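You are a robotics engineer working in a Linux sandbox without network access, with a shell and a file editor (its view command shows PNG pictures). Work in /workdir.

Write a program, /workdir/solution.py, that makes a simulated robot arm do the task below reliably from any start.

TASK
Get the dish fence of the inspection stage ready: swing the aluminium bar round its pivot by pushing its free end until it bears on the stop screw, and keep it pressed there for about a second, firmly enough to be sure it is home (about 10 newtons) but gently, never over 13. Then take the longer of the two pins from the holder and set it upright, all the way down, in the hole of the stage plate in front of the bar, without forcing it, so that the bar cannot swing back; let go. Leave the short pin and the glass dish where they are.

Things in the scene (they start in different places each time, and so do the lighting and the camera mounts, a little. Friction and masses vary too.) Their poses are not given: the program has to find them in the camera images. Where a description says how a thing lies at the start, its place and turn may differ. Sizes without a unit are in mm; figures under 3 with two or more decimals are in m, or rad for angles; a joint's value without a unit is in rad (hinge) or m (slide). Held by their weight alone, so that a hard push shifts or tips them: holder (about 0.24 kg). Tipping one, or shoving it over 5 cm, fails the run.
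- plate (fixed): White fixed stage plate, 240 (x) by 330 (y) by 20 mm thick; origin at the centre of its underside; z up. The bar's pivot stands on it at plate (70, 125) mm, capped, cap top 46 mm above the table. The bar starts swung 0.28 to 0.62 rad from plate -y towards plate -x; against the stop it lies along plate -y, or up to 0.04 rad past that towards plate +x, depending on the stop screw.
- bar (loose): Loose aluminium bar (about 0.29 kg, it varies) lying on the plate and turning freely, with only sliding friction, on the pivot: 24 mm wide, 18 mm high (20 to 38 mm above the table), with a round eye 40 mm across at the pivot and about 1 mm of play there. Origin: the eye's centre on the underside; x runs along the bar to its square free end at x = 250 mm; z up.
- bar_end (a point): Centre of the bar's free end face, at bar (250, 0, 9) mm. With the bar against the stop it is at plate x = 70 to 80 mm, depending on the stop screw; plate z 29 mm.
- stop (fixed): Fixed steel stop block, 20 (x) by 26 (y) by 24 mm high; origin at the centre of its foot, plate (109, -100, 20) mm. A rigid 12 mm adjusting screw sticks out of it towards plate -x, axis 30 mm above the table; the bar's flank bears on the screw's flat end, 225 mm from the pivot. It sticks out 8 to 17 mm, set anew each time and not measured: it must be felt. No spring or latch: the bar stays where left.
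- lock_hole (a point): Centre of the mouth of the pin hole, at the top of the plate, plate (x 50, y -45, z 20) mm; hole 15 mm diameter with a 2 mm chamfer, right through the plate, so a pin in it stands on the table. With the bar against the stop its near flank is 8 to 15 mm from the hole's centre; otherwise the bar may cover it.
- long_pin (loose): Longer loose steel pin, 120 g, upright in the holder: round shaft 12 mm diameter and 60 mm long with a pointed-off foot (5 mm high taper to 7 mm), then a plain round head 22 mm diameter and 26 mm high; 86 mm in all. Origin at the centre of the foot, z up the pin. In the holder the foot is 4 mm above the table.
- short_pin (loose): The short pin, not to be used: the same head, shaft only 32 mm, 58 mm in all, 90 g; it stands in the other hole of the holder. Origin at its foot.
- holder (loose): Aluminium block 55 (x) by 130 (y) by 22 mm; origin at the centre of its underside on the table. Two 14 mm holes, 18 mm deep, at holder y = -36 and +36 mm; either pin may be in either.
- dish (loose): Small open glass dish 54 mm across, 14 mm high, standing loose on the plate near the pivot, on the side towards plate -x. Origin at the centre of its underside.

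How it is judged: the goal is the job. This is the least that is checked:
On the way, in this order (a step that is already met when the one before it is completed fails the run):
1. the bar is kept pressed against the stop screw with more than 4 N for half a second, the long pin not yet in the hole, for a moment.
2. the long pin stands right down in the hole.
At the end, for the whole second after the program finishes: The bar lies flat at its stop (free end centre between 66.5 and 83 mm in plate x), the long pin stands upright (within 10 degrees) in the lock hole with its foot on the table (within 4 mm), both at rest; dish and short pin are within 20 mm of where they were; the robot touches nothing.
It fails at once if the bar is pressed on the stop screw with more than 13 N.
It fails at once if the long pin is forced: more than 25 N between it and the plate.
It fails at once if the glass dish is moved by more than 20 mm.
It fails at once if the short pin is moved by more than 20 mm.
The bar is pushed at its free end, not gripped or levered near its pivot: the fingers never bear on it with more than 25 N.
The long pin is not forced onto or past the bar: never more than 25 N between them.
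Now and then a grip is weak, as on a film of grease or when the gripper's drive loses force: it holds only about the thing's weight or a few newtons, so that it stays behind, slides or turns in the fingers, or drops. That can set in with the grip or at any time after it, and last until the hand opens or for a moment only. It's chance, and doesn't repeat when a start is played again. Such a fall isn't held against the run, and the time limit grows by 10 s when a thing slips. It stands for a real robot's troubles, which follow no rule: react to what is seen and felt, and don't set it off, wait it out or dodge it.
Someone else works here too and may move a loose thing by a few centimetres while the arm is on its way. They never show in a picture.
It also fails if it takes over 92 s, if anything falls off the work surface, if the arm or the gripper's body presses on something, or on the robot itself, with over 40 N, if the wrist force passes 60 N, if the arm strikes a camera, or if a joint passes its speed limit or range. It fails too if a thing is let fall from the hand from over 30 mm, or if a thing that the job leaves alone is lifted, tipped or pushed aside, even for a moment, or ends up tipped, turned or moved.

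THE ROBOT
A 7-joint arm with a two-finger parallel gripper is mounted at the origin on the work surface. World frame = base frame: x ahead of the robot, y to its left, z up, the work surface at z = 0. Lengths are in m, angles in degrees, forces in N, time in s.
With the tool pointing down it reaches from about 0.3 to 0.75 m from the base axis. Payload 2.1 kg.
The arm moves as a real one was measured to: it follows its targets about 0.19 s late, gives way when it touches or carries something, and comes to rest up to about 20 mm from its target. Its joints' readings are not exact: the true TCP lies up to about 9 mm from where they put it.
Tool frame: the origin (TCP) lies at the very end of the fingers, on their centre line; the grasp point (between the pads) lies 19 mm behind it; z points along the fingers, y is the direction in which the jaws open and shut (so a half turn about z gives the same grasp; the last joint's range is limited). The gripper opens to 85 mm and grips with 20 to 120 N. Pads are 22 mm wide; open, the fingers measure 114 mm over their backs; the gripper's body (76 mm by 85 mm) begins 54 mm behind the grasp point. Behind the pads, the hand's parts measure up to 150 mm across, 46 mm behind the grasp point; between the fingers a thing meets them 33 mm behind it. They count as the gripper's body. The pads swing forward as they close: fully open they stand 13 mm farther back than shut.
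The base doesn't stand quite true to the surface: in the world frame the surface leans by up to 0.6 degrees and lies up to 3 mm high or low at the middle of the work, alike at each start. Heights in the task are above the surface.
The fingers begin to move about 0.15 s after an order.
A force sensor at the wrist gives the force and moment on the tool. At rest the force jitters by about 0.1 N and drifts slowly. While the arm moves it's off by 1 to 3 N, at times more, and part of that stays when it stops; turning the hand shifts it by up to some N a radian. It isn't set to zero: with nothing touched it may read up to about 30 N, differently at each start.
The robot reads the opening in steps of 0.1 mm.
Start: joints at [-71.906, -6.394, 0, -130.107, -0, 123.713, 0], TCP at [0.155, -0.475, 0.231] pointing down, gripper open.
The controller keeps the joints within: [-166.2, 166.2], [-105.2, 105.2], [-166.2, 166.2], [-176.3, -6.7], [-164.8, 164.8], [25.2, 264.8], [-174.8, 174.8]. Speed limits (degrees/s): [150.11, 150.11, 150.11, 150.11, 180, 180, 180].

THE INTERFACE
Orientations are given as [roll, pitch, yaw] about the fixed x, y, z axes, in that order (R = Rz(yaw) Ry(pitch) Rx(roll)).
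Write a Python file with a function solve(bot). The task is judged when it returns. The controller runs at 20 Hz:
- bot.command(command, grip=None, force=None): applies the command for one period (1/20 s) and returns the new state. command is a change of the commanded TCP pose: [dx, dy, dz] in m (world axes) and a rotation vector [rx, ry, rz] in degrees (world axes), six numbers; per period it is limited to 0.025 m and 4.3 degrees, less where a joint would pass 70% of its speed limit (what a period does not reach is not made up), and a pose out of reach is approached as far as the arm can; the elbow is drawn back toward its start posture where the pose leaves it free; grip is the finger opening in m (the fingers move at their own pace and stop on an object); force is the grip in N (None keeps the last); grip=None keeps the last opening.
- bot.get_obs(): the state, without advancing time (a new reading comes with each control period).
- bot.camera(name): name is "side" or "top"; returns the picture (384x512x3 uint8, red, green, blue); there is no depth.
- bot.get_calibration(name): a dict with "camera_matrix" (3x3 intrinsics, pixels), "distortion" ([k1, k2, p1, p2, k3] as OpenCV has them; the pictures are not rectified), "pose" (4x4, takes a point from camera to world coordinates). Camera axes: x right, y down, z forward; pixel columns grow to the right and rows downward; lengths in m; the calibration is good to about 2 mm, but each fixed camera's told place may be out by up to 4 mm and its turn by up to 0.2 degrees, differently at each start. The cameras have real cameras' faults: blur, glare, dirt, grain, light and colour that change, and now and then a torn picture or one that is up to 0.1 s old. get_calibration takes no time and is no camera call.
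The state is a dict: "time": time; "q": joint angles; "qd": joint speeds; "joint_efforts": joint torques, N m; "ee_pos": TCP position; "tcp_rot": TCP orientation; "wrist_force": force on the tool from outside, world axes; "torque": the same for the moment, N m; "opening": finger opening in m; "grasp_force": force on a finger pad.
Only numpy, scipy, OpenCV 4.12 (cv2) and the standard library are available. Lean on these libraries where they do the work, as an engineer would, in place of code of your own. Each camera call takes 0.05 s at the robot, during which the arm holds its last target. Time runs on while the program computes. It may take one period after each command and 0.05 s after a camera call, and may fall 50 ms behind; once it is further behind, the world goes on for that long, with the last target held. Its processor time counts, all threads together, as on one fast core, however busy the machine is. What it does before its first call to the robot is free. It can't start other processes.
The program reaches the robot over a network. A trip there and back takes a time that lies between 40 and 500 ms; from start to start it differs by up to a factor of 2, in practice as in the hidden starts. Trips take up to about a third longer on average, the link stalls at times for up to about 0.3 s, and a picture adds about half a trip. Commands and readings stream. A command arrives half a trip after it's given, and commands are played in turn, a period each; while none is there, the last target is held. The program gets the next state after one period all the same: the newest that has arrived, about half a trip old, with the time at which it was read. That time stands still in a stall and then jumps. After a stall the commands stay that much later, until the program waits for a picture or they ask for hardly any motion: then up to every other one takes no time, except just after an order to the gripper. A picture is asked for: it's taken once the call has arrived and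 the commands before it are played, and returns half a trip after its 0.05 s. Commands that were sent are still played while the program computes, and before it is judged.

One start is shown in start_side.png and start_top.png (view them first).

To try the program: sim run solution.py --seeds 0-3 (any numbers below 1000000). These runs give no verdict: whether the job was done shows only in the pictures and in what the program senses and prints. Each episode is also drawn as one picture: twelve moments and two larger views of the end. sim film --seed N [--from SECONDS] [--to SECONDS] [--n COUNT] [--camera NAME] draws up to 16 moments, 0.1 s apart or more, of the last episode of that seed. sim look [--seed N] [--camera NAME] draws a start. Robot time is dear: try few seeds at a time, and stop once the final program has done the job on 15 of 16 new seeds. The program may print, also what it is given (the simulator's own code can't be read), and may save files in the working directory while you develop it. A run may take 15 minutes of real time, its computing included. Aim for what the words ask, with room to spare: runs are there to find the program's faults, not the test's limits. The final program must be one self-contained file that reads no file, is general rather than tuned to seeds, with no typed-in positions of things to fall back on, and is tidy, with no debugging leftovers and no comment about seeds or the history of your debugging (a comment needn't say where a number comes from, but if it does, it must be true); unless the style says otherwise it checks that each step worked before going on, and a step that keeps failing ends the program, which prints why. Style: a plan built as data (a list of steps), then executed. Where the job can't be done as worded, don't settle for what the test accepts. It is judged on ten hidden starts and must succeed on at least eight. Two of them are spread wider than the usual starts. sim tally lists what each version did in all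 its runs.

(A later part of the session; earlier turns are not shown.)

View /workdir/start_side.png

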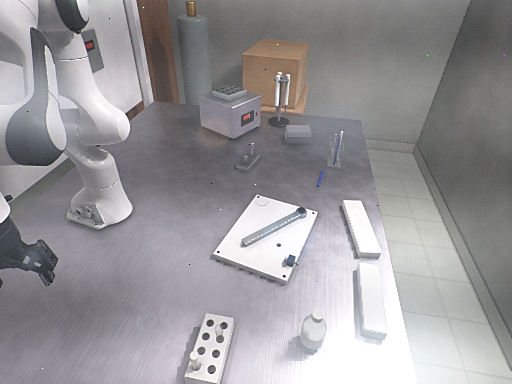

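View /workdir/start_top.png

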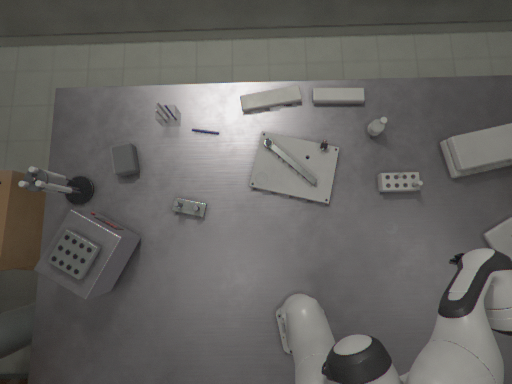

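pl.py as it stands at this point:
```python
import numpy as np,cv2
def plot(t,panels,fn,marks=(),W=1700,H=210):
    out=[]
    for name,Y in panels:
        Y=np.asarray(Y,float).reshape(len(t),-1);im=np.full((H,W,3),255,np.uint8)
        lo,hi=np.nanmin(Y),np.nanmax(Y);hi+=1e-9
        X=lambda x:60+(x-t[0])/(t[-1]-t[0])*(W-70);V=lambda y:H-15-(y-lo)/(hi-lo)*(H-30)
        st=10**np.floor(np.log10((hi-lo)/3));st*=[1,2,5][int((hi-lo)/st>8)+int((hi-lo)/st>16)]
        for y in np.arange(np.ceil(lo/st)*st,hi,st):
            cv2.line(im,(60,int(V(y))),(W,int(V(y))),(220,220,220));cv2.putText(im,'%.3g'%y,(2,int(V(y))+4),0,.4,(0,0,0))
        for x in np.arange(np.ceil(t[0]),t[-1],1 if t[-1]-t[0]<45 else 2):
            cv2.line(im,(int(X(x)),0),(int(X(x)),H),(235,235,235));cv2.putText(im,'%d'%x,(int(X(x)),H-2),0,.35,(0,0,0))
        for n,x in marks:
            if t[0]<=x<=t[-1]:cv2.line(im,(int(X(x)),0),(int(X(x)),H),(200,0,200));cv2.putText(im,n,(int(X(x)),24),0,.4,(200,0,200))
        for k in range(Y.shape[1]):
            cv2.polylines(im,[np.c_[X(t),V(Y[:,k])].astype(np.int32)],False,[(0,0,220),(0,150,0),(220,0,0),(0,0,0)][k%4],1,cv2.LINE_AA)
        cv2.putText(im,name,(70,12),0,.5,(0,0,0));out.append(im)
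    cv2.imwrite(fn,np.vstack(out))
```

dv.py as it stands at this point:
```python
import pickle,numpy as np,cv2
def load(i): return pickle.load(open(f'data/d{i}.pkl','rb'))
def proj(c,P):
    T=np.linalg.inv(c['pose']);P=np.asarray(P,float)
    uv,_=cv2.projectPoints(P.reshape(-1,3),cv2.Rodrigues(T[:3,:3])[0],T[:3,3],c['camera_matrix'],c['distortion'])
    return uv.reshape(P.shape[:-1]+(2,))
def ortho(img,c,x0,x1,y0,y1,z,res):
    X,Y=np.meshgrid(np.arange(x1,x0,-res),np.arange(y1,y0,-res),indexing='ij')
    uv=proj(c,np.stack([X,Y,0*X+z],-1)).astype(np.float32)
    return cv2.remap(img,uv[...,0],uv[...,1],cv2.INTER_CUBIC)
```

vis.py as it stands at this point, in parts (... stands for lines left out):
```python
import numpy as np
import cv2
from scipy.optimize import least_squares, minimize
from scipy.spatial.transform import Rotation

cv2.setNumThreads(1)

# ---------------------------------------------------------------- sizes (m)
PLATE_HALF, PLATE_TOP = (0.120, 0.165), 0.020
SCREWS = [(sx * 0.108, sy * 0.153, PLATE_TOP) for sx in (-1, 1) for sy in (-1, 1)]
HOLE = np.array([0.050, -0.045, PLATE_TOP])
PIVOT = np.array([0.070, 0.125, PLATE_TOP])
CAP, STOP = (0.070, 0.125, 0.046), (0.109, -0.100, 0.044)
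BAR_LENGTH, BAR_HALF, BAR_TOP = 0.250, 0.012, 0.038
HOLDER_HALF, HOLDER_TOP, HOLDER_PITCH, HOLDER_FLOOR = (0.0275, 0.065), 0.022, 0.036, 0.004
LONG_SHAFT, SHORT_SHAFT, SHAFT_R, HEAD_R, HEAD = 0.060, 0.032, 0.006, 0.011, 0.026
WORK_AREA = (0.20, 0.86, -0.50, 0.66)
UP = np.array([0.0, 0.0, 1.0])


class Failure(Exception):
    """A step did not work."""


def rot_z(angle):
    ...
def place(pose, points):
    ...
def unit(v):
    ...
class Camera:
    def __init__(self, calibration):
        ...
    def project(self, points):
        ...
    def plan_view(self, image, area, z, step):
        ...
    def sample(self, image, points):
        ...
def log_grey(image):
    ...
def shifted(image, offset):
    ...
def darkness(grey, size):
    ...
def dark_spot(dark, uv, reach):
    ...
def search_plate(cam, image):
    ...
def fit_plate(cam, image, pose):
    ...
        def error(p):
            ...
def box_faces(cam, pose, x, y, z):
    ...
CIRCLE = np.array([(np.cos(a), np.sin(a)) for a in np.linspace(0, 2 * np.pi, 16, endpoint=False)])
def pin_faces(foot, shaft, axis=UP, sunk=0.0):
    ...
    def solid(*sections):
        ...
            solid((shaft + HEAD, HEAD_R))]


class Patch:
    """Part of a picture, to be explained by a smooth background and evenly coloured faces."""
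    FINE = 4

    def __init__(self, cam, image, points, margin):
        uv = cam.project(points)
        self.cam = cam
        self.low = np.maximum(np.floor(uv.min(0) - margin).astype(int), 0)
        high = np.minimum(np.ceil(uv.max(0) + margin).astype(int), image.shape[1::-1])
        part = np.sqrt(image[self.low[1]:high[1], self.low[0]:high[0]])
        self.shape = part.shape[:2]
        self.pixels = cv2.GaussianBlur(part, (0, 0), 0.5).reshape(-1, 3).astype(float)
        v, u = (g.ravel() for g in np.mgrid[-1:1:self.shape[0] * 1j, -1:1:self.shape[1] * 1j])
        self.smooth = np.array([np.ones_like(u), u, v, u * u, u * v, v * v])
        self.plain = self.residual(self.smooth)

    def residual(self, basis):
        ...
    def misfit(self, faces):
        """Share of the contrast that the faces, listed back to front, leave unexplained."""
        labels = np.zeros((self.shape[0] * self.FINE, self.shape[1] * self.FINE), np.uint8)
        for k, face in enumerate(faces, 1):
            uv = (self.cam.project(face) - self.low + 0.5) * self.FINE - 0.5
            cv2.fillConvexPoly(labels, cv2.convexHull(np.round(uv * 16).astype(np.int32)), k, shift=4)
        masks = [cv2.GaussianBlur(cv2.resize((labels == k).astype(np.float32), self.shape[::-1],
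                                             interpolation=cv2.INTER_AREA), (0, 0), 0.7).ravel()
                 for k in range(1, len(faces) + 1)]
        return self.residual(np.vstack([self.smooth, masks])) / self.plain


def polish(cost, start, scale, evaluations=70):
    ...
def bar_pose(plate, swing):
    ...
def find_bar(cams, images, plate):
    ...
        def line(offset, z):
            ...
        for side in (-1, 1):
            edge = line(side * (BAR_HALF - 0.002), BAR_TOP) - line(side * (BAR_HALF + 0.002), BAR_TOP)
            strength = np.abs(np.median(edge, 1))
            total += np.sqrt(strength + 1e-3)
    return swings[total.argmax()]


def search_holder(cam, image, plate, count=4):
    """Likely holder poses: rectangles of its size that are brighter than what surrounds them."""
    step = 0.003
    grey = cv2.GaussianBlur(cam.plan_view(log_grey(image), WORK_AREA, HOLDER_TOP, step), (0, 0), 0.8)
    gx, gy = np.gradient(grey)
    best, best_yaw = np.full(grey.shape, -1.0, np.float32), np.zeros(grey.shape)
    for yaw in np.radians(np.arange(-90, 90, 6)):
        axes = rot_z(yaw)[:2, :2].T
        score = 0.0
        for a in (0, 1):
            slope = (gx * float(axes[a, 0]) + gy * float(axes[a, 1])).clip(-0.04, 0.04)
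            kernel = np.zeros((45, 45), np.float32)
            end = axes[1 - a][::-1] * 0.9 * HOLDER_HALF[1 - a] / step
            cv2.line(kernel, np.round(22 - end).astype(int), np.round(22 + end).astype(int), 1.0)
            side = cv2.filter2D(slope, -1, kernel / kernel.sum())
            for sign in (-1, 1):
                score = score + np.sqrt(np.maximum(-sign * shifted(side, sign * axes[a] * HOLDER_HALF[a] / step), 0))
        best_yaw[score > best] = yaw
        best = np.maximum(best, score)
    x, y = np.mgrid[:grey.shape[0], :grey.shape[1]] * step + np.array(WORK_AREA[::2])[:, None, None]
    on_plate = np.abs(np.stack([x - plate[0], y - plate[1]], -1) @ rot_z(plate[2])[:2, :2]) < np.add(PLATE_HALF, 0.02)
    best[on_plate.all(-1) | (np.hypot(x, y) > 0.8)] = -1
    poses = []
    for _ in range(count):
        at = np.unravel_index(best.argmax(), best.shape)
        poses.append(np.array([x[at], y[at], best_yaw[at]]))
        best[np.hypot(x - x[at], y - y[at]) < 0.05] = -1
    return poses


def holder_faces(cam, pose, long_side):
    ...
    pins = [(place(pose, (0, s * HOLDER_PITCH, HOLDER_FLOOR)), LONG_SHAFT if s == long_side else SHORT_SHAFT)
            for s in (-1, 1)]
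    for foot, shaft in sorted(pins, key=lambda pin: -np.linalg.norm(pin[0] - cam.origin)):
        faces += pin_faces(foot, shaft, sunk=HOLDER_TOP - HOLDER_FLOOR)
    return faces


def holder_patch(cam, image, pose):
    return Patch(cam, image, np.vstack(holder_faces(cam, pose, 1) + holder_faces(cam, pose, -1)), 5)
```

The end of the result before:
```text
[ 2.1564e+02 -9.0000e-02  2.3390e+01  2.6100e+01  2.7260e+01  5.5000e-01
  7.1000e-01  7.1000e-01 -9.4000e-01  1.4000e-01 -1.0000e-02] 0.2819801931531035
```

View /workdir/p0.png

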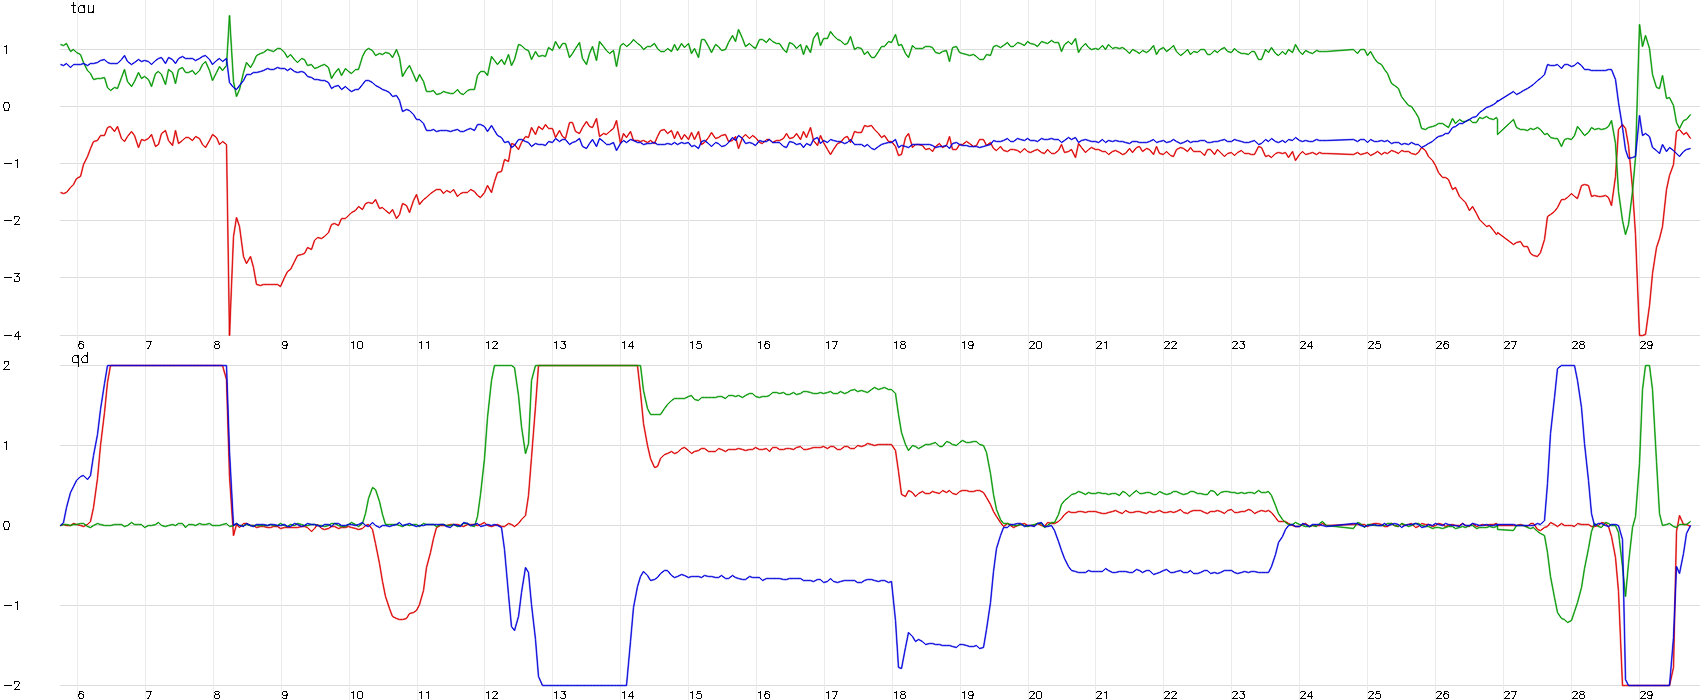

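```bash
cd /workdir; python3 - <<'E'
s=open('vis.py').read()
s=s.replace('''    best[on_plate.all(-1) | (np.hypot(x, y) > 0.8)] = -1
    poses = []
    for _ in range(count):
        at = np.unravel_index(best.argmax(), best.shape)
        poses.append(np.array([x[at], y[at], best_yaw[at]]))
        best[np.hypot(x - x[at], y - y[at]) < 0.05] = -1
    return poses
''','''    best[on_plate.all(-1) | (np.hypot(x, y) > 0.8) | (y < plate[1] - 0.05)] = -1
    at = np.unravel_index(best.argmax(), best.shape)
    if best[at] < 0.55:
        raise Failure("the holder is not to be seen")
    return np.array([x[at], y[at], best_yaw[at]])
''').replace('''def search_holder(cam, image, plate, count=4):
    """Likely holder poses: rectangles of its size that are brighter than what surrounds them."""''','''def search_holder(cam, image, plate):
    """Rough holder pose: a rectangle of its size, brighter than the table, to the plate's left."""''')
s=s[:s.index('def holder_patch')]
open('p1.py','w').write(s)
E
cat > p2.py <<'E'
def find_holder(cam, image, plate):
    rough = search_holder(cam, image, plate)
    patch = Patch(cam, image, np.vstack(holder_faces(cam, rough, 1) + holder_faces(cam, rough, -1)), 5)
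    fits = [polish(lambda pose: patch.misfit(holder_faces(cam, pose, side)), rough, [0.003, 0.003, 0.04], 60)[0]
            for side in (-1, 1)]
    return np.mean(fits, 0)


def outline(cam, image, faces, grow=0):
    """Mask of the pixels that the faces cover, grown by some pixels."""
    mask = np.zeros(image.shape[:2], np.uint8)
    for face in faces:
        cv2.fillConvexPoly(mask, cv2.convexHull(np.round(cam.project(face) * 16).astype(np.int32)), 1, shift=4)
    return cv2.dilate(mask, np.ones((2 * grow + 1, 2 * grow + 1))) > 0


def edge_strength(image):
    smooth = cv2.GaussianBlur(np.sqrt(image), (0, 0), 0.7)
    return np.sqrt((cv2.Sobel(smooth, -1, 1, 0) ** 2 + cv2.Sobel(smooth, -1, 0, 1) ** 2).sum(2))


def long_pin_side(cam, image, holder):
    """Which hole has the long pin: in the far hole its head shows above everything else."""
    far = 1 if rot_z(holder[2])[:, 1] @ (place(holder, (0, 0, 0)) - cam.origin) > 0 else -1

    def head(side, shaft):
        return pin_faces(place(holder, (0, side * HOLDER_PITCH, HOLDER_FLOOR)), shaft)[1:]

    edges = edge_strength(image)
    free = ~outline(cam, image, holder_faces(cam, holder, -far), 2)
    tall = head(far, LONG_SHAFT)
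    table = np.median(edges[free & outline(cam, image, tall, 7) & ~outline(cam, image, tall, 3)])
    others = outline(cam, image, head(far, SHORT_SHAFT) + head(-far, SHORT_SHAFT) + head(-far, LONG_SHAFT))
    share = (edges[free & outline(cam, image, tall)].mean() - table) / (edges[others].mean() - table)
    return far if share > 0.27 else -far


def holder_unmoved(cam, image, before, holder, side):
    """Whether the holder still shows where it did in the earlier picture."""
    uv = cam.project(np.vstack(holder_faces(cam, holder, side)))
    (u0, v0), (u1, v1) = np.floor(uv.min(0)).astype(int), np.ceil(uv.max(0)).astype(int) + 1
    reach = 10
    match = cv2.matchTemplate(edge_strength(image)[v0 - reach:v1 + reach, u0 - reach:u1 + reach],
                              edge_strength(before)[v0:v1, u0:u1], cv2.TM_CCOEFF_NORMED)
    note("holder match", match[reach, reach], match.max(), *np.unravel_index(match.argmax(), match.shape))
    return match[reach, reach] > max(0.5, match.max() - 0.02)


def change(image, before):
    """The picture relative to an earlier one, so that what has not changed is an even grey."""
    return 100 * (cv2.GaussianBlur(image, (0, 0), 0.5) + 10) / (cv2.GaussianBlur(before, (0, 0), 0.5) + 10)


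def find_fingertips(cam, image, before, guess, yaw):
    """Where the shut fingers stand on the plate, and how well that explains the picture."""
    ratio = change(image, before)
    half = np.array(TIPS_HALF)

    def tips(xy):
        return [np.vstack(box_faces(cam, (*xy, yaw), (-half[0], half[0]), (-half[1], half[1]),
                                    (PLATE_TOP, PLATE_TOP + 0.06)))]

    def window(xy, margin):
        return Patch(cam, ratio, np.vstack(box_faces(cam, (*xy, yaw), (-half[0], half[0]), (-half[1], half[1]),
                                                     (PLATE_TOP, PLATE_TOP + 0.002))), margin)

    patch = window(guess[:2], 5)
    grid = [guess[:2] + (dx, dy) for dx in np.arange(-0.012, 0.013, 0.004) for dy in np.arange(-0.016, 0.017, 0.004)]
    xy = min(grid, key=lambda p: patch.misfit(tips(p)))
    patch = window(xy, 3)
    return polish(lambda p: patch.misfit(tips(p)), xy, [0.002, 0.003], 50)


# ---------------------------------------------------------------------- arm
def pointing_down(yaw):
    return Rotation.from_euler("xyz", [np.pi, 0.0, yaw])


class Arm:
    """Follows a goal pose; an integral trim takes out what friction and sag leave."""

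    def __init__(self, bot):
        self.bot = bot
        self.grip = None
        self.forces = deque(maxlen=6)
        self.read(bot.get_obs())
        self.goal, self.goal_rot = self.pos, self.rot
        self.trail = deque([(self.goal, self.goal_rot)] * TRAIL, maxlen=TRAIL)
        self.zero = self.forces[-1]
        self.fresh = True
        self.carrying = False

    def read(self, state):
        self.time = state["time"]
        self.pos = np.array(state["ee_pos"])
        self.rot = Rotation.from_euler("xyz", state["tcp_rot"], degrees=True)
        self.opening = state["opening"]
        self.forces.append(np.array(state["wrist_force"]))

    @property
    def force(self):
        return (self.forces[-1] + self.forces[-2]) / 2 - self.zero

    def tare(self):
        self.zero = np.mean(self.forces, 0)

    def tick(self, goal=None, rot=None, trim=np.eye(3), trim_rot=True, nudge=np.zeros(3)):
        """One period. trim projects on the directions in which the position error is corrected."""
        goal = self.goal if goal is None else goal
        rot = self.goal_rot if rot is None else rot
        step, turn = goal - self.goal + nudge, (rot * self.goal_rot.inv()).as_rotvec()
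        due, due_rot = self.trail[2]
        calm = (np.linalg.norm(self.trail[0][0] - self.trail[4][0]) < 0.09 * 4 * DT
                and (self.trail[0][1] * self.trail[4][1].inv()).magnitude() < 0.2 * 4 * DT)
        if self.fresh and calm:
            step = step + TRIM_GAIN * DT * np.clip(trim @ (due - self.pos), -0.006, 0.006)
            if trim_rot:
                turn = turn + 1.5 * DT * np.clip((due_rot * self.rot.inv()).as_rotvec(), -0.03, 0.03)
        self.goal, self.goal_rot = goal, rot
        self.trail.append((goal, rot))
        before = self.time
        self.read(self.bot.command([*step, *np.degrees(turn)], grip=self.grip, force=GRIP_FORCE))
        self.fresh = self.time > before
        if self.carrying and self.opening < 2 * HEAD_R - 0.006:
            self.carrying = False
            raise Failure("the pin slipped out of the fingers")

    def wait(self, seconds, **options):
        for _ in range(round(seconds / DT)):
            self.tick(**options)

    def move(self, *points, rot=None, speed=0.35, guard=None, **options):
        """A smooth move through the points. With a guard, it backs off from a force above it."""
        path = np.vstack([self.goal, *points])
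        lengths = np.r_[0, np.cumsum(np.linalg.norm(np.diff(path, axis=0), axis=1) + 1e-9)]
        start_rot = self.goal_rot
        turn = np.zeros(3) if rot is None else (rot * start_rot.inv()).as_rotvec()
        seconds = max(1.57 * lengths[-1] / speed, np.sqrt(5 * lengths[-1] / 0.9), 1.57 * np.linalg.norm(turn) / 1.1, 0.2)
        shares = (1 - np.cos(np.linspace(0, np.pi, int(seconds / DT) + 2)[1:])) / 2
        goals = np.array([np.interp(shares * lengths[-1], lengths, axis) for axis in path.T]).T
        if len(points) > 1:
            goals[:-1] = gaussian_filter1d(goals, 2.0, axis=0, mode="nearest")[:-1]
        for share, goal in zip(shares, goals):
            self.tick(goal, Rotation.from_rotvec(turn * share) * start_rot, **options)
            self.check(guard)

    def check(self, guard):
        if guard and np.linalg.norm(self.force) > guard:
            self.move(self.pos + 0.03 * UP, trim=NO_TRIM)
            raise Failure("the hand met something on its way")

    def settle(self, tolerance=0.001, longest=1.5, guard=None):
        for k in range(round(longest / DT)):
            self.tick()
            self.check(guard)
            if k >= 5 and np.linalg.norm(self.goal - self.pos) < tolerance:
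                break

    def rise(self, height, speed=0.35):
        """Go straight up after going down; the joints' friction changes sides, which is made up for."""
        outward = unit(self.pos * [1, 1, 0])
        for _ in range(4):
            self.tick(trim=NO_TRIM, nudge=(0.006 * UP - 0.005 * outward) / 4)
        self.move(self.goal + height * UP, speed=speed, trim=ACROSS)

    def jaws(self, opening):
        """Open or shut the fingers and wait until they stand still."""
        self.grip = opening
        self.wait(0.4, trim=NO_TRIM)
        for _ in range(15):
            before = self.opening
            self.wait(2 * DT, trim=NO_TRIM)
            if self.fresh and abs(self.opening - before) < 0.0003:
                break

    def look(self, name, count=1):
        pictures = [self.bot.camera(name) for _ in range(count)]
        self.read(self.bot.get_obs())
        self.trail.extend([(self.goal, self.goal_rot)] * min(TRAIL, 3 * count))
        return np.median(pictures, 0).astype(np.float32)


# ---------------------------------------------------------------------- job
def note(*words):
    print(*[np.round(w, 4) if not isinstance(w, str) else w for w in words])


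class Job:
    """What is known of the scene, in the top camera's world, and the steps that act on it."""

    def __init__(self, bot):
        self.arm = Arm(bot)
        self.cams = {name: Camera(bot.get_calibration(name)) for name in ("top", "side")}
        self.offset = np.zeros(3)  # the arm's reading less the true place, found by touch and sight
        self.empty = self.plate = self.swing = self.holder = self.long_side = self.holder_view = None
        self.foot = self.axis = None  # the held pin, in the tool frame

    def on_plate(self, point):
        return place(self.plate, point) + self.offset

    def beside_bar(self, swing, gap, height):
        return place(bar_pose(self.plate, swing), (PUSH_RADIUS, -BAR_HALF - TIPS_HALF[1] - gap, height)) + self.offset

    def survey(self):
        self.arm.grip = 0.0
        self.arm.tick()
        top, side = self.cams["top"], self.cams["side"]
        self.empty = {name: self.arm.look(name, 3) for name in self.cams}
        self.plate, agreeing = fit_plate(top, self.empty["top"], search_plate(top, self.empty["top"]))
        from_side, agreeing_side = fit_plate(side, self.empty["side"], self.plate)
        if agreeing < 4 or agreeing_side < 3:
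            raise Failure("the plate's screws and hole are not to be seen")
        side.origin[:2] += (place(self.plate, HOLE) - place(from_side, HOLE))[:2]
        self.swing = find_bar(self.cams, self.empty, self.plate)
        self.holder = find_holder(top, self.empty["top"], self.plate)
        self.long_side = long_pin_side(side, self.empty["side"], self.holder)
        self.holder_view = self.empty["side"]
        note("plate", self.plate, agreeing, agreeing_side, "swing", self.swing, "holder", self.holder, self.long_side)

    def touch_plate(self):
        """Stand the shut fingers on the plate behind the bar, which ties the arm to the cameras."""
        arm = self.arm
        yaw = self.plate[2] + np.pi / 2
        spot = self.beside_bar(self.swing, 0.028, PLATE_TOP)
        arm.grip = 0.0
        arm.move(spot + 0.16 * UP, spot + 0.035 * UP, rot=pointing_down(yaw), speed=0.45)
        arm.wait(0.3)
        arm.tare()
        while arm.force[2] < 3.0:
            if arm.goal[2] < spot[2] - 0.03:
                raise Failure("the fingers did not meet the plate")
            speed = 0.03 if arm.goal[2] > spot[2] + 0.018 else 0.012
            arm.tick(arm.goal - speed * DT * UP * arm.fresh, trim=ACROSS)
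        arm.wait(0.15, trim=NO_TRIM)
        picture = arm.look("side", 2)
        if arm.pos[2] > spot[2] + 0.014:
            raise Failure("the fingers came down on something above the plate")
        xy, misfit = find_fingertips(self.cams["side"], picture, self.empty["side"], arm.pos, yaw)
        self.offset = arm.pos - (*xy, PLATE_TOP)
        note("offset", self.offset, misfit)

    def swing_bar(self):
        arm = self.arm
        height = PLATE_TOP + 0.007
        arm.move(np.r_[arm.goal[:2], self.offset[2] + height + 0.003], trim=NO_TRIM)
        arc = [self.beside_bar(swing, 0.0, height) for swing in np.linspace(self.swing, 0.05, 8)]
        arm.move(*arc, speed=0.08, guard=7.0)
        arm.wait(0.4)

    def press_bar(self):
        arm = self.arm
        along = rot_z(self.plate[2])[:, 0]
        arm.tare()
        start, held, push = arm.goal, 0.0, 0.0
        while held < PRESS_TIME:
            if (arm.goal - start) @ along > 0.075:
                raise Failure("the bar did not come to bear on the stop")
            speed = np.clip(0.0025 * (PRESS_FORCE + 0.2 - push), -0.015, 0.015) * arm.fresh
            free = push < 2.0
            arm.tick(arm.goal + speed * DT * along, trim=np.outer(UP, UP) * free, trim_rot=False)
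            push = -arm.force @ along
            held = held + DT if abs(push - PRESS_FORCE) < 1.0 else 0.0
        home = (arm.pos - self.on_plate((0, 0, 0))) @ along
        note("pressed", push, home, arm.pos[2] - self.offset[2])
        arm.move(arm.pos - 0.022 * along, trim=NO_TRIM, trim_rot=False, speed=0.1)
        arm.wait(0.15, trim=NO_TRIM)
        arm.move(arm.goal - 0.01 * along + 0.10 * UP, trim=NO_TRIM)

    def reach_pin(self):
        arm = self.arm
        head = place(self.holder, (0, self.long_side * HOLDER_PITCH, 0.0)) + self.offset
        arm.grip = 0.052
        arm.move(head + 0.15 * UP, rot=pointing_down(self.holder[2]))
        arm.wait(0.3)
        if not holder_unmoved(self.cams["side"], arm.look("side"), self.holder_view, self.holder, self.long_side):
            raise Failure("the holder has been moved")
        arm.tare()
        arm.move(head + 0.10 * UP, guard=7.0)
        arm.move(head + GRASP_HEIGHT * UP, speed=0.04, guard=7.0)
        arm.settle(0.0015, guard=7.0)
        note("at pin", arm.pos - arm.goal)

    def take_pin(self):
        arm = self.arm
        arm.look("side")
        arm.jaws(0.0)
        note("grasp", arm.opening, arm.force, arm.pos - arm.goal)
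        if abs(arm.opening - 2 * HEAD_R) > 0.004:
            raise Failure("there is no pin head between the fingers")
        arm.carrying = True
        self.foot = np.array([0.0, 0.0, arm.pos[2] - self.offset[2] - HOLDER_FLOOR])
        arm.rise(0.03, speed=0.05)
        arm.move(arm.goal + 0.045 * UP)

    def show_pin(self):
        arm, cam = self.arm, self.cams["side"]
        spot = self.on_plate((0.0, HOLE[1], PLATE_TOP + 0.026 + self.foot[2]))
        sight = spot - cam.origin
        arm.move(self.on_plate((0.01, 0.15, 0.075 + self.foot[2])), spot,
                 rot=pointing_down(np.arctan2(sight[1], sight[0]) - np.pi / 2), speed=0.3)
        arm.wait(0.5)
        picture = arm.look("side", 2)

    def insert_pin(self):
        arm = self.arm
        hole = self.on_plate(HOLE - (0.0005, 0, 0))
        above = hole - arm.goal_rot.apply(self.foot)
        arm.move(above + 0.026 * UP)
        arm.settle(0.0015, 0.8)
        arm.tare()
        heights = deque(maxlen=8)
        touched = False
        while True:
            force = arm.force
            touched = touched or np.linalg.norm(force) > 2.0
            speed = np.clip(0.002 * (9.0 - force[2]), -0.012, 0.012) * arm.fresh
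            sideways = ACROSS @ force
            give = 0.002 * sideways * max(0.0, 1 - 1.0 / (np.linalg.norm(sideways) + 1e-9))
            arm.tick(arm.goal + DT * (give - speed * UP), trim=NO_TRIM if touched else ACROSS, trim_rot=not touched)
            foot = arm.pos + arm.rot.apply(self.foot)
            heights.append(foot[2] - self.offset[2])
            if (force[2] > 6.0 and np.ptp(heights) < 0.0004) or heights[-1] < -0.008:
                break
        note("down", rot_z(-self.plate[2]) @ (foot - self.on_plate(HOLE)), arm.force)
        if heights[-1] > 0.008:
            arm.look("side", 2)
            raise Failure("the pin did not go into the hole")

    def let_go(self):
        arm = self.arm
        for _ in range(30):
            error = arm.force - 1.5 * UP
            if np.linalg.norm(error) < 1.0:
                break
            arm.tick(arm.goal + DT * np.clip(0.003 * error, -0.012, 0.012) * arm.fresh, trim=NO_TRIM, trim_rot=False)
        note("release", arm.force, arm.rot.as_euler("xyz", degrees=True))
        arm.look("side")
        arm.carrying = False
        arm.jaws(0.055)
        arm.rise(0.10)
        arm.wait(0.3)
        arm.look("side", 2)


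PLAN = ["survey", "touch_plate", "swing_bar", "press_bar", "reach_pin", "take_pin", "show_pin", "insert_pin", "let_go"]


def solve(bot):
    job = Job(bot)
    for name in PLAN:
        print(f"{job.arm.time:5.1f} s  {name}")
        try:
            getattr(job, name)()
        except Failure as failure:
            print("failed:", failure)
            job.arm.wait(1)
            job.arm.look("side"), job.arm.look("top")
            return
E
python3 - <<'E'
s=open('/workdir/p1.py').read()
s=s.replace("import numpy as np\nimport cv2\n","from collections import deque\n\nimport cv2\nimport numpy as np\nfrom scipy.ndimage import gaussian_filter1d\n")
s=s.replace("UP = np.array([0.0, 0.0, 1.0])\n","""TIPS_HALF = (0.011, 0.007)
PUSH_RADIUS, PRESS_FORCE, PRESS_TIME = 0.225, 10.0, 1.0
GRASP_HEIGHT, GRIP_FORCE = 0.066, 60.0
DT, TRAIL, TRIM_GAIN = 0.05, 8, 2.2
UP = np.array([0.0, 0.0, 1.0])
ACROSS, NO_TRIM = np.diag([1.0, 1.0, 0.0]), np.zeros((3, 3))
""")
open('/workdir/solution.py','w').write(s+open('/workdir/p2.py').read())
E
cat > wrap.py <<'E'

import pickle as _pk, builtins as _b
_solve=solve
class _Bot:
    def __init__(s,b): s.b=b;s.L=[];s.pics=[];s.c=np.zeros(3);s.marks=[]
    def __getattr__(s,n): return getattr(s.b,n)
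    def command(s,c,grip=None,force=None):
        o=s.b.command(c,grip=grip,force=force);s.c=s.c+c[:3]
        s.L.append(np.r_[o['time'],_J[0].arm.goal,o['ee_pos'],o['wrist_force'],o['torque'],o['tcp_rot'],o['q'],o['opening'],o['grasp_force'],s.c]);return o
    def camera(s,n):
        im=s.b.camera(n);s.pics.append((n,s.marks[-1][0] if s.marks else '',s.b.get_obs(),im));return im
_J=[];_init=Job.__init__
def _i(self,bot): _J.append(self);_init(self,bot)
Job.__init__=_i
def solve(bot):
    global print
    B=_Bot(bot)
    def print(*a,**k):
        if a and isinstance(a[0],str) and ' s  ' in a[0]: B.marks.append((a[0].split(' s  ')[1],bot.get_obs()['time']))
        _b.print(*a,**k)
    try:_solve(B)
    finally:
        j=_J[0];cal={n:bot.get_calibration(n) for n in('top','side')};tag='%04d%04d'%tuple(np.round(cal['top']['pose'][:2,3]*1e4))
        _pk.dump(dict(L=np.array(B.L),pics=B.pics,marks=B.marks,cal=cal,side_origin=j.cams['side'].origin,job={k:v for k,v in vars(j).items() if isinstance(v,(np.ndarray,float,int))}),open(f'data/r{tag}.pkl','wb'));_b.print('log',tag)
E
cat > run.sh <<'E'
cd /workdir; cat solution.py $2 wrap.py > dev.py; sim run dev.py --seeds $1 | tee last.txt | grep -v "drawn, picture"
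python3 - <<'P'
import re,os
for s,t in re.findall(r'^seed (\d+):.*?log (\d+)',open('last.txt').read(),re.S|re.M): os.replace(f'data/r{t}.pkl',f'data/run{s}.pkl')
P
E
cat > pr.py <<'E'
import sys,pickle
from pl import *
d=pickle.load(open(f'data/run{sys.argv[1]}.pkl','rb'));L=d['L'];t=L[:,0]
g=np.vstack([L[:1,1:4]]*5+[L[:-5,1:4]]);s=(t>=float(sys.argv[2]))&(t<=float(sys.argv[3])) if len(sys.argv)>2 else t>=0
plot(t[s],[('ee-goal mm',np.clip((L[:,4:7]-g)*1e3,-12,12)[s]),('z',(L[s,6]-d['job']['offset'][2]).clip(0,.16)*1e3),('F',(L[:,7:10]-L[0,7:10])[s]),('T',(L[:,10:13]-L[0,10:13])[s]),('rot',np.c_[L[:,13]%360-180,L[:,14]][s].clip(-4,4)),('open,gf',np.c_[L[s,23]*1e3,L[s,24]])],'p0.png',d['marks'])
E
bash run.sh 0-3; python3 pr.py 0
```

View /workdir/p0.png

```text
seed 0: ran (25.59 s, 0.72 s of it while the program computed)
  peaks (forces smoothed over 0.04 s; joint_speed as a share of its limit): {'wrist_N': 24.44, 'joint_speed': 0.52}
  printed:
      0.0 s  survey
    plate [ 0.5587  0.0624 -0.2721] 5 5 swing 0.332 holder [ 0.4558  0.366  -0.3156] 1
      1.1 s  touch_plate
    offset [-0.006   0.0131  0.0043] 0.8387
      8.4 s  swing_bar
     10.7 s  press_bar
    pressed 9.9872 0.0632 0.032
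     15.9 s  reach_pin
    holder match 0.9933 0.9933 10 10
    at pin [ 0.0021  0.001  -0.0003]
     22.1 s  take_pin
    grasp 0.0165 [ 0.2871 -0.3571  0.6899] [ 0.0029 -0.0002 -0.0001]
    failed: there is no pin head between the fingers
    log 31731517
seed 1: ran (14.76 s, 0.72 s of it while the program computed)
  peaks (forces smoothed over 0.04 s; joint_speed as a share of its limit): {'wrist_N': 9.85, 'joint_speed': 0.23}
  printed:
      0.0 s  survey
    plate [ 0.5384 -0.0351  0.2529] 5 5 swing 0.512 holder [ 0.4685  0.2924 -0.3498] 1
      1.1 s  touch_plate
    offset [ 0.0108 -0.0151  0.0048] 0.9563
      9.0 s  swing_bar
    failed: the hand met something on its way
    log 30221616
seed 2: ran (14.35 s, 0.73 s of it while the program computed)
  peaks (forces smoothed over 0.04 s; joint_speed as a share of its limit): {'wrist_N': 9.65, 'joint_speed': 0.21}
  printed:
      0.0 s  survey
    plate [ 0.5188 -0.0245 -0.2281] 5 5 swing 0.468 holder [0.5333 0.4318 0.0064] -1
      1.3 s  touch_plate
    offset [-0.0041 -0.0042  0.0045] 0.8066
      8.7 s  swing_bar
    failed: the hand met something on its way
    log 31191795
seed 3: ran (14.12 s, 0.76 s of it while the program computed)
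  peaks (forces smoothed over 0.04 s; joint_speed as a share of its limit): {'wrist_N': 9.07, 'joint_speed': 0.23}
  printed:
      0.0 s  survey
    plate [ 0.5581 -0.0886  0.0467] 5 5 swing 0.472 holder [ 0.5507  0.3003 -0.1466] -1
      0.9 s  touch_plate
    offset [0.0012 0.0061 0.0051] 0.9563
      8.6 s  swing_bar
    failed: the hand met something on its way
    log 32521626
4 run
```

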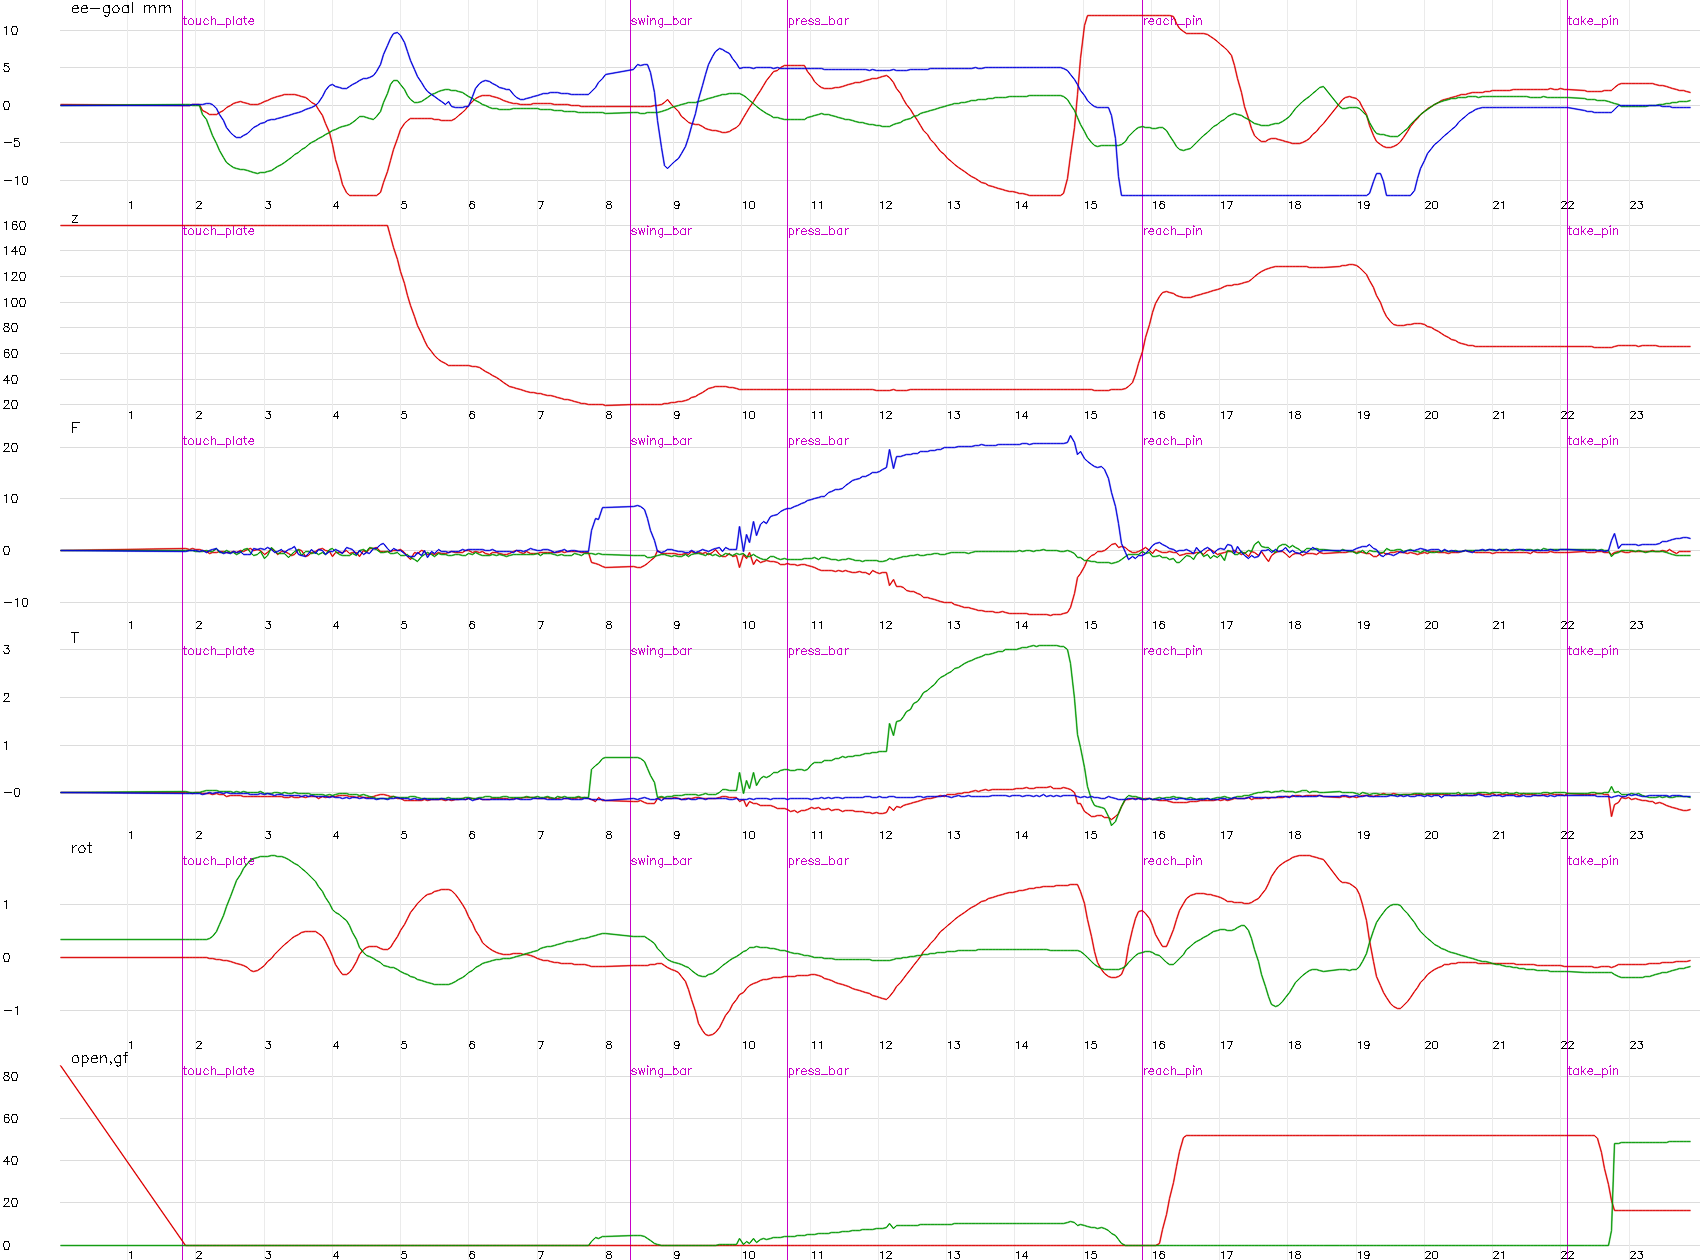

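```bash
cd /workdir; cat > sh.py <<'E'
import sys,pickle
from solution import *
def load(s):
    d=pickle.load(open(f'data/run{s}.pkl','rb'));d['cams']={n:Camera(c) for n,c in d['cal'].items()};d['cams']['side'].origin=d['side_origin'];return d
def pics(d,step,cam='side'):return [(o,im.astype(np.float32)) for n,m,o,im in d['pics'] if m==step and n==cam]
def zoom(c,im,P,faces=(),w=22,up=28,dn=14,k=8,norm=True):
    u,v=c.project(P).astype(int);z=im[v-up:v+dn,u-w:u+w]
    if norm:z=(z-z.min())/np.ptp(z)*255
    z=cv2.resize(z.clip(0,255).astype(np.uint8),None,fx=k,fy=k,interpolation=cv2.INTER_CUBIC)
    for fa in faces:cv2.polylines(z,[cv2.convexHull(((c.project(fa)-[u-w,v-up]+.5)*k).astype(np.int32))],True,(255,0,0))
    cv2.circle(z,((c.project(P)-[u-w,v-up]+.5)*k).astype(int),2,(0,255,0),-1);return z
def sheet(V,n=4,f='z.png'):
    V=V+[V[0]*0]*(-len(V)%n);cv2.imwrite(f,np.vstack([np.hstack(V[k:k+n]) for k in range(0,len(V),n)])[...,::-1])
E
python3 -c "
from sh import *
V=[];W=[]
for s in range(4):
    d=load(s);c=d['cams']['side'];o,im=pics(d,'touch_plate')[-1];P=np.r_[o['ee_pos'][:2],.02]
    V.append(zoom(c,im,P));W.append(zoom(c,change(im,pics(d,'survey')[0][1]),P))
d=load(0);c=d['cams']['side']
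X=[zoom(c,im,o['ee_pos']) for o,im in pics(d,'reach_pin')+pics(d,'take_pin')]
sheet(V+W+X)"
```

View /workdir/z.png

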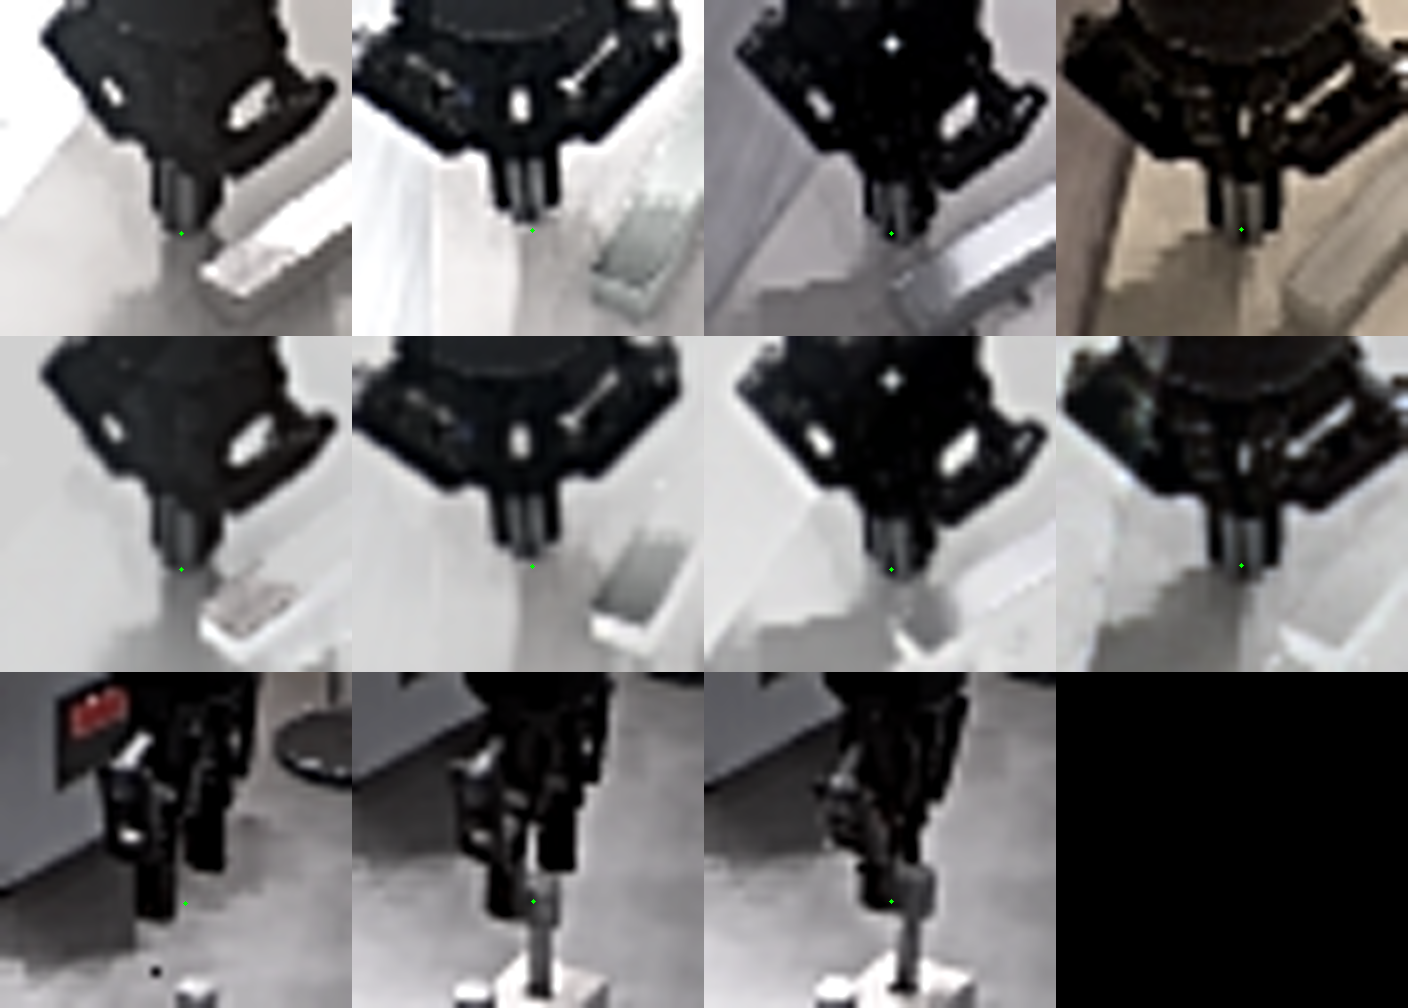

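```bash
cd /workdir; python3 - <<'E'
s=open('solution.py').read()
s=s.replace("np.array([np.ones_like(u), u, v, u * u, u * v, v * v])","np.array([np.ones_like(u), u, v, u * u, u * v, v * v])[:terms]").replace("def __init__(self, cam, image, points, margin):","def __init__(self, cam, image, points, margin, terms=6):")
a=s.index("def find_fingertips");b=s.index("# ---------------------------------------------------------------------- arm")
s=s[:a]+'''def finger_faces(cam, tip, yaw):
    """The shut fingers pointing down, roughly: pads, their backs, and the links behind them."""
    return [np.vstack(box_faces(cam, (tip[0], tip[1], yaw), (-wide, wide), (-thick, thick), (tip[2] + low, tip[2] + high)))
            for wide, thick, low, high in FINGER_BOXES]


def find_fingertips(cam, image, before, guess, yaw):
    """Where the shut fingers' tip is, at the height guessed, and how badly that explains the picture."""
    ratio = np.minimum(change(image, before), 70.0)  # shadows on the plate count as plate

    def fit(centre, margin):
        patch = Patch(cam, ratio, finger_faces(cam, centre, yaw)[0], margin, terms=1)
        return lambda xy: patch.misfit([finger_faces(cam, (*xy, guess[2]), yaw)])

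    grid = [guess[:2] + (dx, dy) for dx in np.arange(-0.012, 0.013, 0.004) for dy in np.arange(-0.016, 0.017, 0.004)]
    xy = min(grid, key=fit(guess, 5))
    return polish(fit((*xy, guess[2]), 2), xy, [0.002, 0.003], 50)


'''+s[b:]
s=s.replace('''            uv = (self.cam.project(face) - self.low + 0.5) * self.FINE - 0.5
            cv2.fillConvexPoly(labels, cv2.convexHull(np.round(uv * 16).astype(np.int32)), k, shift=4)
''','''            for part in face if isinstance(face, list) else [face]:
                uv = (self.cam.project(part) - self.low + 0.5) * self.FINE - 0.5
                cv2.fillConvexPoly(labels, cv2.convexHull(np.round(uv * 16).astype(np.int32)), k, shift=4)
''')
s=s.replace("TIPS_HALF = (0.011, 0.007)","PAD_HALF = 0.011\nFINGER_BOXES = [(0.011, 0.007, 0.0, 0.006), (0.011, 0.015, 0.006, 0.06), (0.014, 0.03, 0.045, 0.08), (0.015, 0.06, 0.075, 0.1)]")
s=s.replace("TIPS_HALF[1]","PAD_HALF").replace("yaw = self.plate[2] + np.pi / 2","yaw = self.plate[2]")
s=s.replace("        arm.wait(0.3)\n        arm.tare()\n        while arm.force[2] < 3.0","        arm.wait(0.3)\n        arm.look('side')\n        arm.tare()\n        while arm.force[2] < 3.0")
s=s.replace("self.offset[2] + height + 0.003]","self.offset[2] + height - 0.003]")
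s=s.replace("arm.move(arm.pos - 0.022 * along,","arm.move(np.r_[(arm.pos - 0.015 * along)[:2], arm.goal[2]],")
open('solution.py','w').write(s)
E
python3 -c "
from sh import *
import glob
from dv import load as l0
V=[]
for s,f in enumerate(sorted(glob.glob('data/e1*'))[::-1]):
    L,m,P,p,cal=pickle.load(open(f,'rb'));d=load(s);c=d['cams']['side'];im,i=P['hover'];im=im['side'].astype(np.float32)
    g=L[i-1,4:7]-[0,0,.0045];xy,mf=find_fingertips(c,im,pics(d,'survey')[0][1],g,p[2]);print(g[:2]-xy,mf)
    V.append(zoom(c,im,g,finger_faces(c,[*xy,g[2]],p[2]),k=14))
    d=load(s);o,im=pics(d,'touch_plate')[-1];g=np.r_[o['ee_pos'][:2],.02];xy,mf=find_fingertips(c,im,pics(d,'survey')[0][1],g,p[2]+np.pi/2);print(g[:2]-xy,mf)
    V.append(zoom(c,im,g,finger_faces(c,[*xy,g[2]],p[2]+np.pi/2),k=14))
sheet(V,2)"
```

View /workdir/z.png

```text
[ 0.00145166 -0.01308728] 0.4856531401695295
[ 0.00095117 -0.00865771] 0.5975303768240768
[ 0.00441028 -0.01925305] 0.4897637641000645
[ 0.00735107 -0.01762451] 0.5538422715297213
```

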